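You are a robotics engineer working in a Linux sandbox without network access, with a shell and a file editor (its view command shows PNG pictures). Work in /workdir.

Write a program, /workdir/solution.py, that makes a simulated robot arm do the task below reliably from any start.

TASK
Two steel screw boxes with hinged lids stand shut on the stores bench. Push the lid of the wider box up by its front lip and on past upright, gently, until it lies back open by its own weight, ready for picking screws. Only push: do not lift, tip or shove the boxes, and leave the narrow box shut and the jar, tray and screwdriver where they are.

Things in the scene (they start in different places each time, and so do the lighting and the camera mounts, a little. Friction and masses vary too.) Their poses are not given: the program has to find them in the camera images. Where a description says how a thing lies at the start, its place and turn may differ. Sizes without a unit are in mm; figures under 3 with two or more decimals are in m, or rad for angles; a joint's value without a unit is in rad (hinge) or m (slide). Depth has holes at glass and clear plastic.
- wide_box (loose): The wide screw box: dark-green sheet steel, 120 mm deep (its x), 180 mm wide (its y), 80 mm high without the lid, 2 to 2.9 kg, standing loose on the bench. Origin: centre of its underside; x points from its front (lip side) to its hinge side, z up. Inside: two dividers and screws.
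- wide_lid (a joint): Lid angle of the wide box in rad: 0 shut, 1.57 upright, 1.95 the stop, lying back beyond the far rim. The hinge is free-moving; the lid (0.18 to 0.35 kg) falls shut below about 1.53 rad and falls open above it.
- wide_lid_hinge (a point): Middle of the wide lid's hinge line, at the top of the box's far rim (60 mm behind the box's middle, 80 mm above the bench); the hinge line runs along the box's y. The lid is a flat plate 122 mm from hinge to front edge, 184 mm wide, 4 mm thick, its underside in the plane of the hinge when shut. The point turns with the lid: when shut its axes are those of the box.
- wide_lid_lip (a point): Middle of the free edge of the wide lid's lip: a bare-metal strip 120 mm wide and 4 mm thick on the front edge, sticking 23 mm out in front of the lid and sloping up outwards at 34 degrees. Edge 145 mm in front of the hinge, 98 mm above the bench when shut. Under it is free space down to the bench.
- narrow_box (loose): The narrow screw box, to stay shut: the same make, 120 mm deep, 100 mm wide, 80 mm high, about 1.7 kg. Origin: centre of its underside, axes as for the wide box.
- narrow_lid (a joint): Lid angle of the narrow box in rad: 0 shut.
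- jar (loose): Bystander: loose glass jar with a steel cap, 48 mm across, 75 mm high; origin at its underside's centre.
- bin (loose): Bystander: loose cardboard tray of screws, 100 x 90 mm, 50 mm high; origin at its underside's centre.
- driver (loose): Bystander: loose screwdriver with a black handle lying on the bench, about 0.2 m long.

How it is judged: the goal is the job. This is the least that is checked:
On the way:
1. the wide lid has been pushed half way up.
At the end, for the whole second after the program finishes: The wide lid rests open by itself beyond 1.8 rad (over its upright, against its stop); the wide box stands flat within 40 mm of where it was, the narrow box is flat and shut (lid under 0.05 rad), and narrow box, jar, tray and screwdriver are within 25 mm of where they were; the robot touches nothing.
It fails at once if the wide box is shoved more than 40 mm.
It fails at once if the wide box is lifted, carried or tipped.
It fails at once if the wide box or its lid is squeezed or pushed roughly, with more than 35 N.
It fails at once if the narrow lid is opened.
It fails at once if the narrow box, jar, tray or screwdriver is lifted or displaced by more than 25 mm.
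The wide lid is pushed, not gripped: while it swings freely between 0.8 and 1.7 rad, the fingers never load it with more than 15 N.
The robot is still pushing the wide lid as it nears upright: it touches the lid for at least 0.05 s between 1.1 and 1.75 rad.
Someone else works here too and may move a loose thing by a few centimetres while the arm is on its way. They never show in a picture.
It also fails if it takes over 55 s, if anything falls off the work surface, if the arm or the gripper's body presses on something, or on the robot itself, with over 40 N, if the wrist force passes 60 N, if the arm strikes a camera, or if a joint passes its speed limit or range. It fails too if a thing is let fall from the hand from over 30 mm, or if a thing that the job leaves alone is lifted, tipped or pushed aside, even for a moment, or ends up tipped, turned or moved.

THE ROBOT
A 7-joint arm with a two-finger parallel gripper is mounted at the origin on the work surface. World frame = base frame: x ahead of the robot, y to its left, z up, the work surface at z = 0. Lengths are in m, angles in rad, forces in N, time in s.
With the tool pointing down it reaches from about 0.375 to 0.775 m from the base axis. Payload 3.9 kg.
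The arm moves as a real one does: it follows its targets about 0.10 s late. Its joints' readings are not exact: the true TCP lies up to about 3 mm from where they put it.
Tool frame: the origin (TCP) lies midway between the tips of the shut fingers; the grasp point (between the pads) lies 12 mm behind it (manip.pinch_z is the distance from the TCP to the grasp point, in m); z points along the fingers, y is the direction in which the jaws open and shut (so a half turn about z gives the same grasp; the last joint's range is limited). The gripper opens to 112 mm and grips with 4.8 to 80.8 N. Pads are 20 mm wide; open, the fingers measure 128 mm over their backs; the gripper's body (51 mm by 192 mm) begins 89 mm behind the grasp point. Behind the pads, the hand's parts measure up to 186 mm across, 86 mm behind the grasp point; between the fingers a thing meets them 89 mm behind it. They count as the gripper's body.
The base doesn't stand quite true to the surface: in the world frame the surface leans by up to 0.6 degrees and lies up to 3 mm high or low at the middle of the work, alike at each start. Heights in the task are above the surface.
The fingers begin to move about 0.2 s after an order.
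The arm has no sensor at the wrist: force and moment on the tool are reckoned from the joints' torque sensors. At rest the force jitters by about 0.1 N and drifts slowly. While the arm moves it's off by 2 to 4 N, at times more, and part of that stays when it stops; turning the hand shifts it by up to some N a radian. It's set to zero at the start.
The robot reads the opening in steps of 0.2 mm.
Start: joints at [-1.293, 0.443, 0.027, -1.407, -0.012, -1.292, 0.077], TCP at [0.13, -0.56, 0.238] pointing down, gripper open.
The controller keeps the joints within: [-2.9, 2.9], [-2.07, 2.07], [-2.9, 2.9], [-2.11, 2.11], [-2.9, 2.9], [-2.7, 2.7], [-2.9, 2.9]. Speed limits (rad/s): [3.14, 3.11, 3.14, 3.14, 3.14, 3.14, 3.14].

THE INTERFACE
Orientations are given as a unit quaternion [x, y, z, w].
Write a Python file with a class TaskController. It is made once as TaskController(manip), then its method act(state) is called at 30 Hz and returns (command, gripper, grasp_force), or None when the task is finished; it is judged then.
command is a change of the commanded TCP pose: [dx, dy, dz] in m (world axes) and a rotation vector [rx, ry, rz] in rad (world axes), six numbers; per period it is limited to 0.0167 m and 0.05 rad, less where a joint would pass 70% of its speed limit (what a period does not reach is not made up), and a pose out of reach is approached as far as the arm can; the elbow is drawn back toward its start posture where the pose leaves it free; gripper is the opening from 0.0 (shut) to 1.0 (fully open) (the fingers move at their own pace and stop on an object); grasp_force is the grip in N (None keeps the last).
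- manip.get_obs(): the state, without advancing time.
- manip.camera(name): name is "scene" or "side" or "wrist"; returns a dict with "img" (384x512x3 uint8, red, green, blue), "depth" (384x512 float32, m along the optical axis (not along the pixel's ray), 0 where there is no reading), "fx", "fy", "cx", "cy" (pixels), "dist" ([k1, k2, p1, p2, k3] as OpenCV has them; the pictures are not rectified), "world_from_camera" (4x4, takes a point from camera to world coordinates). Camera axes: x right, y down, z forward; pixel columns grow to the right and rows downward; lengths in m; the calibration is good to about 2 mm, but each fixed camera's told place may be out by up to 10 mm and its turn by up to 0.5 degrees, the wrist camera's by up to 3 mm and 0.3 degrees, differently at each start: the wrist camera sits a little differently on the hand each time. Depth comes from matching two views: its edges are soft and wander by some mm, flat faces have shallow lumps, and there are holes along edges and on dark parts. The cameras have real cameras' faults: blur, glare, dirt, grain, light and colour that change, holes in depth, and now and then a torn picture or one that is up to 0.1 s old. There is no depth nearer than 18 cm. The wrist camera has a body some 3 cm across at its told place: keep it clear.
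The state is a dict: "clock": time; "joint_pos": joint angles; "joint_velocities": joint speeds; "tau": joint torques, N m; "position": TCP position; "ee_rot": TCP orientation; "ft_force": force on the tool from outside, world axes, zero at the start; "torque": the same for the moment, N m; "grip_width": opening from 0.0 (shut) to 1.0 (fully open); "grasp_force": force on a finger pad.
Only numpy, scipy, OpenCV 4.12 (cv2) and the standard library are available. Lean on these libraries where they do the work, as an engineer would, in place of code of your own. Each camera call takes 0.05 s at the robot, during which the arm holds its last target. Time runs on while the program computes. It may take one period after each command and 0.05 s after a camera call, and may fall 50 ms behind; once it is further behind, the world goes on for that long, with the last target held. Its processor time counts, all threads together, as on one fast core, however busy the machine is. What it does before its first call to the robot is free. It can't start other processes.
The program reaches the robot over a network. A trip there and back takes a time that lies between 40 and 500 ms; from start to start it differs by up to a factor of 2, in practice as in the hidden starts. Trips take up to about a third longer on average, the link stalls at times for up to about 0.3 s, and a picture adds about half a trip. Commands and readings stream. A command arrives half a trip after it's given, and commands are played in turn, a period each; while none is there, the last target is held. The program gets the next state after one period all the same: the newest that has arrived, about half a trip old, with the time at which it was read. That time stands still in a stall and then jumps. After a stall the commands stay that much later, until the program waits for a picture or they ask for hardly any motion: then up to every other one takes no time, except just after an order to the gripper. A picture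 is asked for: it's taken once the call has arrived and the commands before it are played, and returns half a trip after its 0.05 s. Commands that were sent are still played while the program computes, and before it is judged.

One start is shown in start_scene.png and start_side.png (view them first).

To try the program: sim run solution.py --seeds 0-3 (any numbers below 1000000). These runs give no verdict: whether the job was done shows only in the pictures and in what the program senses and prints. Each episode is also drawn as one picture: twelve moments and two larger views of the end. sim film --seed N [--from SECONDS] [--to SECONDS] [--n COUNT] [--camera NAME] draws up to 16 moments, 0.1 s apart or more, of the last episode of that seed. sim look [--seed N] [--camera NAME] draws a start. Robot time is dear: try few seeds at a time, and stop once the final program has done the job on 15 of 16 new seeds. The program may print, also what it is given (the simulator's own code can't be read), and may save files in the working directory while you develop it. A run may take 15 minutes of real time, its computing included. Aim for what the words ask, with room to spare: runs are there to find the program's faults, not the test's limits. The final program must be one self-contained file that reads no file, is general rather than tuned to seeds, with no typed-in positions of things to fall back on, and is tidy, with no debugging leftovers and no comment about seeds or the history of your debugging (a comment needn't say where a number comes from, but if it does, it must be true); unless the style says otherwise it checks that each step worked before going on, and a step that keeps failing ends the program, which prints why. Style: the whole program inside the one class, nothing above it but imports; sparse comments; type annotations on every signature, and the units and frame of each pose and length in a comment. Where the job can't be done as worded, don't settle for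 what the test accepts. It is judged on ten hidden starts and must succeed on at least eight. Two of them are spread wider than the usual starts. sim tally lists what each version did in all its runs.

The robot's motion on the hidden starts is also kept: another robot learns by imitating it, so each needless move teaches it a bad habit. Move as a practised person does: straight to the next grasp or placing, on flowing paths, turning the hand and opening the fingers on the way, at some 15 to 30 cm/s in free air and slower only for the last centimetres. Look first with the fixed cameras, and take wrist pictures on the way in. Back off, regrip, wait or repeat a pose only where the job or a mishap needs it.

View /workdir/start_scene.png

View /workdir/start_side.png

```bash
cd /workdir; ls -la; sim --help; sim run --help; sim look --help; sim film --help; nproc; python3 -V
```

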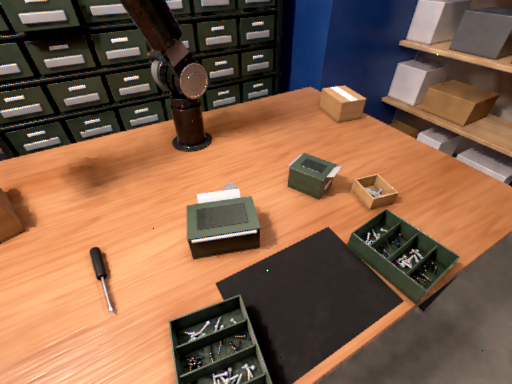

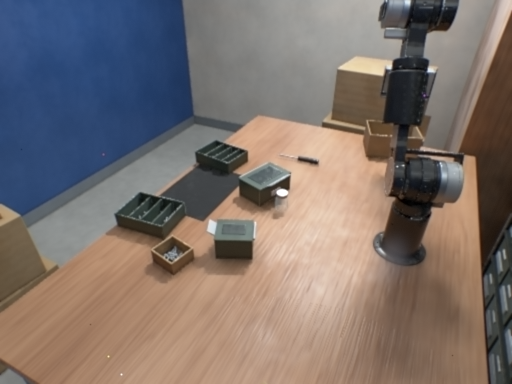

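```text
total 492
drwxr-xr-x  3 agent agent   4096 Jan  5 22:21 .
drwxr-xr-x 23 root  root    4096 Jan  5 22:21 ..
drwxr-xr-x  2 agent agent   4096 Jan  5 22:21 pics
-rw-r--r--  1 agent agent 276594 Jan  1  1970 start_scene.png
-rw-r--r--  1 agent agent 211792 Jan  1  1970 start_side.png
usage: sim [-h] {run,look,film,tally} ...

positional arguments:
  {run,look,film,tally}

options:
  -h, --help            show this help message and exit
usage: sim run [-h] [--seeds SEEDS] [--film] program

positional arguments:
  program

options:
  -h, --help     show this help message and exit
  --seeds SEEDS
  --film
usage: sim look [-h] [--seed SEED] [--camera CAMERA]

options:
  -h, --help       show this help message and exit
  --seed SEED
  --camera CAMERA
usage: sim film [-h] [--seed SEED] [--from START] [--to STOP] [--n N]
                [--camera CAMERA]

options:
  -h, --help       show this help message and exit
  --seed SEED
  --from START
  --to STOP
  --n N
  --camera CAMERA
4
Python 3.13.15
```

```bash
cd /workdir; for s in 0 1 2 3 4 5 6 7 8 9 10 11; do sim look --seed $s; done; sim look --seed 0 --camera wrist; ls pics; python3 -c "import cv2,scipy,matplotlib;print('ok')"
```

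```text
picture: /workdir/pics/look_1.png
picture: /workdir/pics/look_2.png
picture: /workdir/pics/look_3.png
picture: /workdir/pics/look_4.png
picture: /workdir/pics/look_5.png
picture: /workdir/pics/look_6.png
picture: /workdir/pics/look_7.png
picture: /workdir/pics/look_8.png
picture: /workdir/pics/look_9.png
picture: /workdir/pics/look_10.png
picture: /workdir/pics/look_11.png
picture: /workdir/pics/look_12.png
picture: /workdir/pics/look_13.png
look_1.png
look_10.png
look_11.png
look_12.png
look_13.png
look_2.png
look_3.png
look_4.png
look_5.png
look_6.png
look_7.png
look_8.png
look_9.png
Traceback (most recent call last):
  File "<string>", line 1, in <module>
    import cv2,scipy,matplotlib;print('ok')
    ^^^^^^^^^^^^^^^^^^^^^^^^^^^
ModuleNotFoundError: No module named 'matplotlib'
```

```bash
cd /workdir; python3 -c "
import cv2,numpy as np
I=[cv2.imread(f'pics/look_{i}.png') for i in range(1,13)]
print(I[0].shape)
cv2.imwrite('m.png',np.vstack([np.hstack(I[i:i+3]) for i in range(0,12,3)]))"
```

View /workdir/m.png

View /workdir/pics/look_13.png

```text
(384, 512, 3)
```

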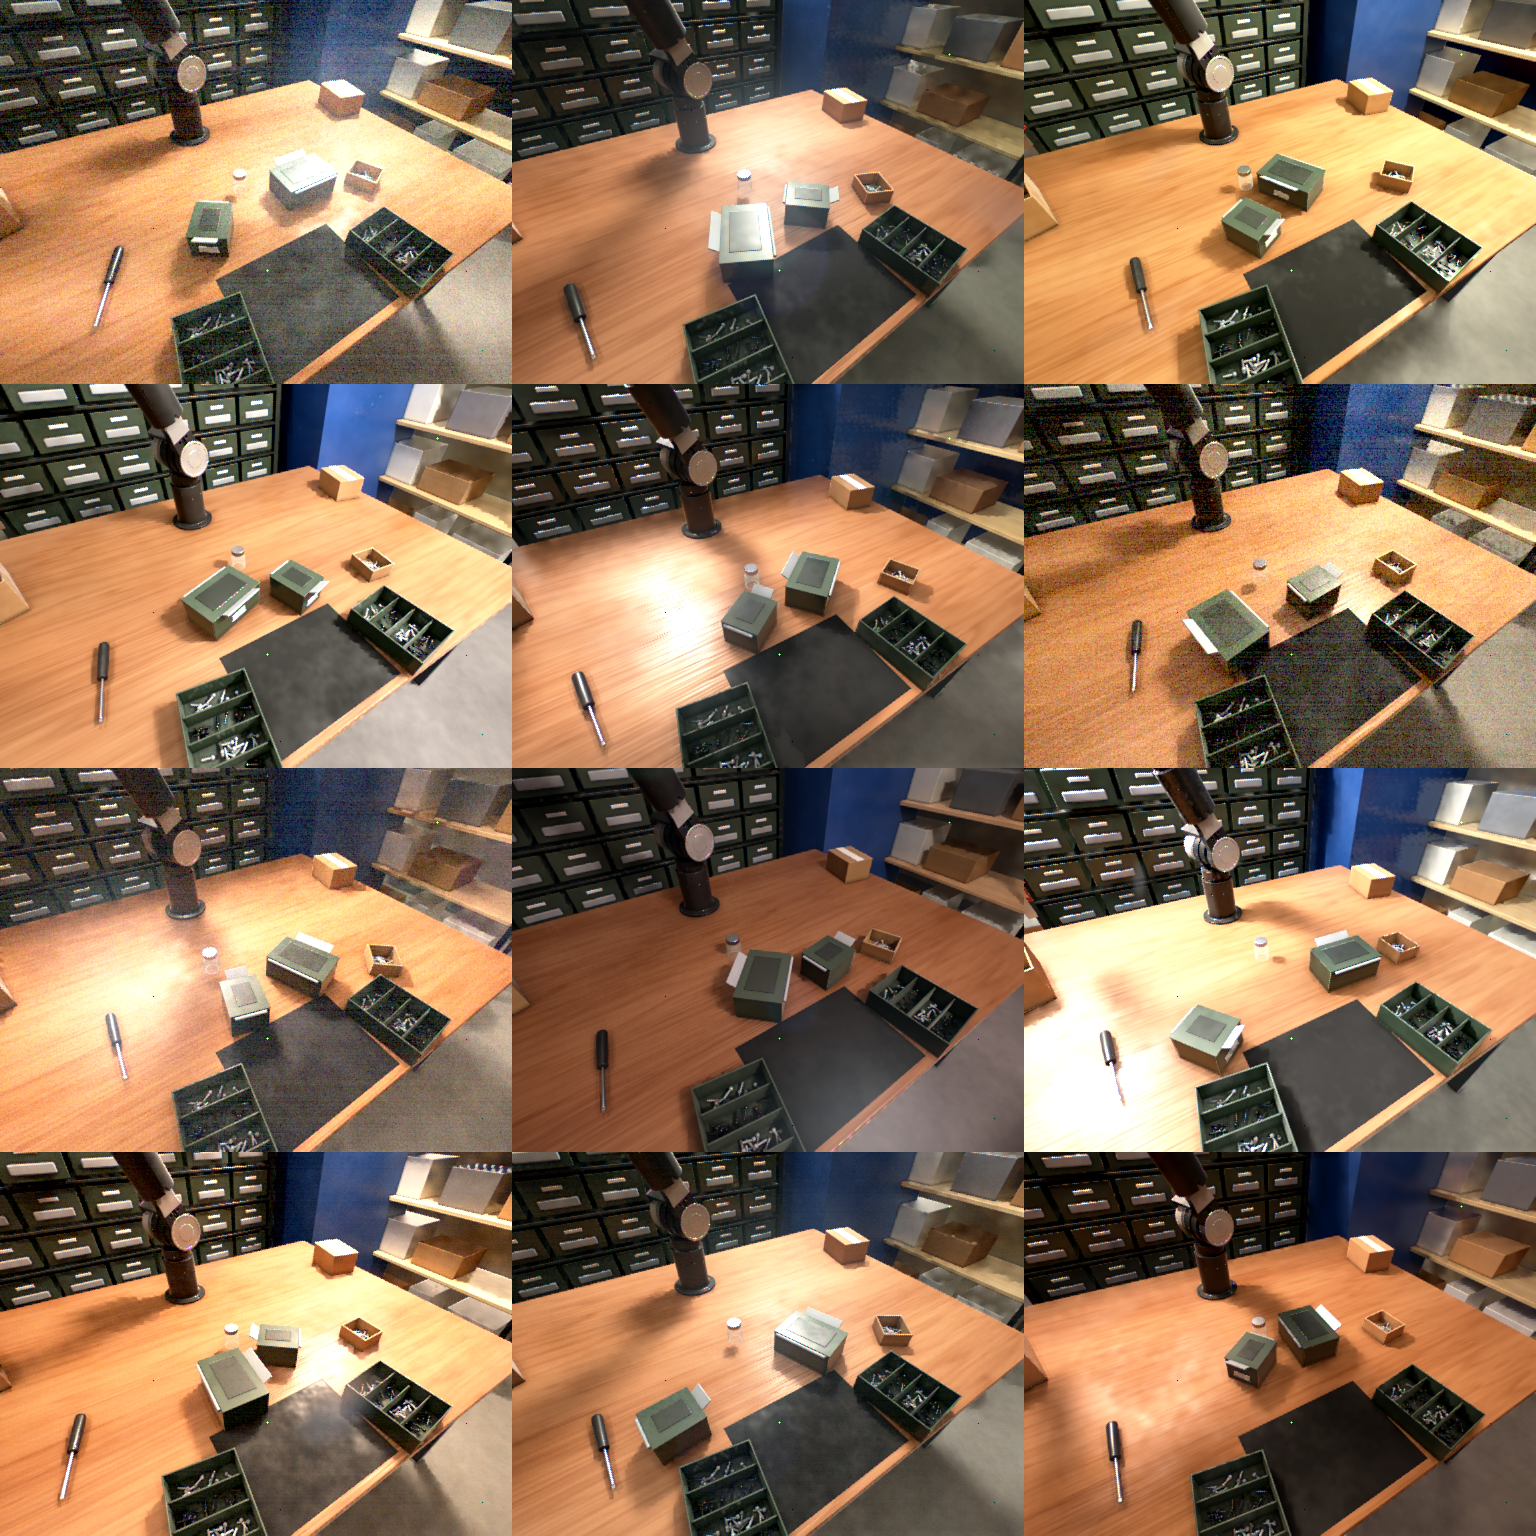

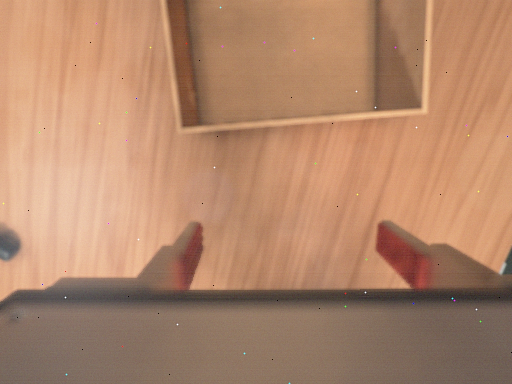

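```bash
cd /workdir; mkdir -p data; cat > probe0.py <<'E'
import numpy as np, pickle, time, os
class TaskController:
    def __init__(s, manip):
        s.m=manip
    def act(s, st):
        d={'st':st}
        for n in ('scene','side','wrist'):
            d[n]=s.m.camera(n); print(n, s.m.get_obs()['clock'])
        k=len(os.listdir('/workdir/data'))
        name='/workdir/data/s%d.pkl'%(int(abs(d['scene']['world_from_camera'][0,3])*1e9)%100000)
        pickle.dump(d,open(name,'wb')); print(name, s.m.pinch_z)
        return None
E
sim run probe0.py --seeds 0-11; ls data
```

```text
seed 0: ran (1.91 s)
  peaks (forces smoothed over 0.04 s; joint_speed as a share of its limit): {'wrist_N': 0.02, 'joint_speed': 0.0}
  printed:
    scene 0.1417
    side 0.3833
    wrist 0.5583
    /workdir/data/s94540.pkl 0.0115
seed 1: ran (2.04 s)
  peaks (forces smoothed over 0.04 s; joint_speed as a share of its limit): {'wrist_N': 0.02, 'joint_speed': 0.0}
  printed:
    scene 0.175
    side 0.4083
    wrist 0.675
    /workdir/data/s40834.pkl 0.0115
seed 2: ran (1.9 s)
  peaks (forces smoothed over 0.04 s; joint_speed as a share of its limit): {'wrist_N': 0.02, 'joint_speed': 0.0}
  printed:
    scene 0.225
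    side 0.4
    wrist 0.5667
    /workdir/data/s76089.pkl 0.0115
seed 3: ran (1.97 s)
  peaks (forces smoothed over 0.04 s; joint_speed as a share of its limit): {'wrist_N': 0.02, 'joint_speed': 0.0}
  printed:
    scene 0.1667
    side 0.3833
    wrist 0.6083
    /workdir/data/s93021.pkl 0.0115
seed 4: ran (2.04 s)
  peaks (forces smoothed over 0.04 s; joint_speed as a share of its limit): {'wrist_N': 0.02, 'joint_speed': 0.0}
  printed:
    scene 0.1833
    side 0.4333
    wrist 0.6583
    /workdir/data/s24720.pkl 0.0115
seed 5: ran (1.97 s)
  peaks (forces smoothed over 0.04 s; joint_speed as a share of its limit): {'wrist_N': 0.02, 'joint_speed': 0.0}
  printed:
    scene 0.1083
    side 0.4667
    wrist 0.625
    /workdir/data/s83231.pkl 0.0115
seed 6: ran (1.82 s)
  peaks (forces smoothed over 0.04 s; joint_speed as a share of its limit): {'wrist_N': 0.02, 'joint_speed': 0.0}
  printed:
    scene 0.1333
    side 0.3
    wrist 0.4833
    /workdir/data/s243.pkl 0.0115
seed 7: ran (1.79 s)
  peaks (forces smoothed over 0.04 s; joint_speed as a share of its limit): {'wrist_N': 0.02, 'joint_speed': 0.0}
  printed:
    scene 0.125
    side 0.2833
    wrist 0.45
    /workdir/data/s64183.pkl 0.0115
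seed 8: ran (1.98 s)
  peaks (forces smoothed over 0.04 s; joint_speed as a share of its limit): {'wrist_N': 0.02, 'joint_speed': 0.0}
  printed:
    scene 0.1833
    side 0.4083
    wrist 0.625
    /workdir/data/s1572.pkl 0.0115
seed 9: ran (2.01 s)
  peaks (forces smoothed over 0.04 s; joint_speed as a share of its limit): {'wrist_N': 0.02, 'joint_speed': 0.0}
  printed:
    scene 0.175
    side 0.4083
    wrist 0.6333
    /workdir/data/s74561.pkl 0.0115
seed 10: ran (1.85 s)
  peaks (forces smoothed over 0.04 s; joint_speed as a share of its limit): {'wrist_N': 0.02, 'joint_speed': 0.0}
  printed:
    scene 0.1417
    side 0.3167
    wrist 0.5083
    /workdir/data/s80.pkl 0.0115
seed 11: ran (1.96 s)
  peaks (forces smoothed over 0.04 s; joint_speed as a share of its limit): {'wrist_N': 0.02, 'joint_speed': 0.0}
  printed:
    scene 0.1583
    side 0.375
    wrist 0.6
    /workdir/data/s52617.pkl 0.0115
12 run
s1572.pkl
s243.pkl
s24720.pkl
s40834.pkl
s52617.pkl
s64183.pkl
s74561.pkl
s76089.pkl
s80.pkl
s83231.pkl
s93021.pkl
s94540.pkl
```

```bash
cd /workdir/data; i=0; for n in 94540 40834 76089 93021 24720 83231 243 64183 1572 74561 80 52617; do mv s$n.pkl st$i.pkl; i=$((i+1)); done; cd ..
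cat > util.py <<'E'
import numpy as np, cv2, pickle
from scipy.spatial.transform import Rotation as R
np.set_printoptions(precision=4,suppress=True,linewidth=160)
def cloud(c):
    v,u=np.mgrid[:384,:512]
    K=np.array([[c['fx'],0,c['cx']],[0,c['fy'],c['cy']],[0,0,1]])
    n=cv2.undistortPoints(np.c_[u.ravel(),v.ravel()].astype(np.float32)[:,None],K,np.array(c['dist']))[:,0]
    d=c['depth'].ravel();P=np.c_[n*d[:,None],d];T=np.array(c['world_from_camera'])
    ok=d>0
    return (P@T[:3,:3].T+T[:3,3])[ok],c['img'].reshape(-1,3)[ok]
def top(P,res=.002,x=(.2,.9),y=(-.5,.5)):
    H=np.full((int((x[1]-x[0])/res),int((y[1]-y[0])/res)),-1.,np.float32)
    i=((P[:,0]-x[0])/res).astype(int);j=((P[:,1]-y[0])/res).astype(int)
    k=(i>0)&(j>0)&(i<H.shape[0])&(j<H.shape[1])
    np.maximum.at(H,(i[k],j[k]),P[k,2]);H=cv2.dilate(H,np.ones((2,2)))
    im=cv2.applyColorMap(np.clip((H+.01)/.125*255,0,255).astype(np.uint8),cv2.COLORMAP_TURBO);im[H<-.5]=0
    return im
E
python3 -c "
from util import *
d=pickle.load(open('data/st0.pkl','rb'));print(d['st'])
for n in ('scene','side','wrist'): print(n,{k:v for k,v in d[n].items() if k not in('img','depth')})
Rt=R.from_quat(d['st']['ee_rot']).as_matrix();T=d['wrist']['world_from_camera'];print(Rt,Rt.T@T[:3,:3],Rt.T@(T[:3,3]-d['st']['position']))
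rows=[]
for s in range(8):
  d=pickle.load(open(f'data/st{s}.pkl','rb'))
  rows.append(np.hstack([top(cloud(d[n])[0]) for n in('scene','side')]))
cv2.imwrite('m.png',np.vstack([np.hstack(rows[i:i+2]) for i in range(0,8,2)]))
cv2.imwrite('m2.png',top(np.vstack([cloud(d[n])[0] for n in('scene','side','wrist')])*[1,1,.5],.003,(-.5,1.1),(-1.2,1.2)))
"
```

View /workdir/m.png

View /workdir/m2.png

```text
{'clock': 0.0, 'joint_pos': array([-1.2931,  0.4435,  0.0275, -1.408 , -0.0121, -1.2917,  0.077 ]), 'joint_velocities': array([-0.0011, -0.0004, -0.0008,  0.    ,  0.0007,  0.0018,  0.0004]), 'tau': array([ -0.042 , -41.1647,  -1.5171,  12.9812,  -0.7213,  -0.0138,   0.0149]), 'position': array([ 0.1304, -0.5596,  0.2378]), 'ee_rot': array([ 0.7832, -0.6217, -0.0005, -0.0005]), 'ft_force': array([0., 0., 0.]), 'torque': array([-0.0018, -0.0011, -0.0026]), 'grasp_force': 0.0, 'grip_width': 1.00035682426405}
scene {'fx': 262.3644444444445, 'fy': 262.3644444444445, 'cx': 255.5, 'cy': 191.5, 'dist': array([-0.0058,  0.0002,  0.    ,  0.    ,  0.    ]), 'world_from_camera': array([[ 0.5084,  0.592 , -0.6254,  0.9953],
       [ 0.8611, -0.3471,  0.3714, -0.2608],
       [ 0.0028, -0.7274, -0.6862,  0.6147],
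       [ 0.    ,  0.    ,  0.    ,  1.    ]])}
side {'fx': 350.6773333333333, 'fy': 350.6773333333333, 'cx': 255.5, 'cy': 191.5, 'dist': array([-0.05,  0.06,  0.  ,  0.  ,  0.  ]), 'world_from_camera': array([[-0.8985, -0.2548,  0.3575,  0.0628],
       [-0.4387,  0.4902, -0.7532,  0.9852],
       [ 0.0167, -0.8335, -0.5522,  0.7844],
       [ 0.    ,  0.    ,  0.    ,  1.    ]])}
wrist {'fx': 314.368, 'fy': 313.49600000000004, 'cx': 249.52399999999997, 'cy': 193.50799999999998, 'dist': array([-0.0515,  0.0546, -0.0006,  0.0004, -0.0178]), 'world_from_camera': array([[-0.9741, -0.2197, -0.0534,  0.1706],
       [-0.2261,  0.9465,  0.2304, -0.6227],
       [-0.0001,  0.2366, -0.9716,  0.43  ],
       [ 0.    ,  0.    ,  0.    ,  1.    ]])}
[[ 0.2269 -0.9739 -0.0003]
 [-0.9739 -0.2269  0.0014]
 [-0.0014 -0.0001 -1.    ]] [[-0.0008 -0.972  -0.2352]
 [ 1.     -0.0007 -0.0002]
 [ 0.     -0.2352  0.972 ]] [ 0.0703 -0.0249 -0.1922]
```

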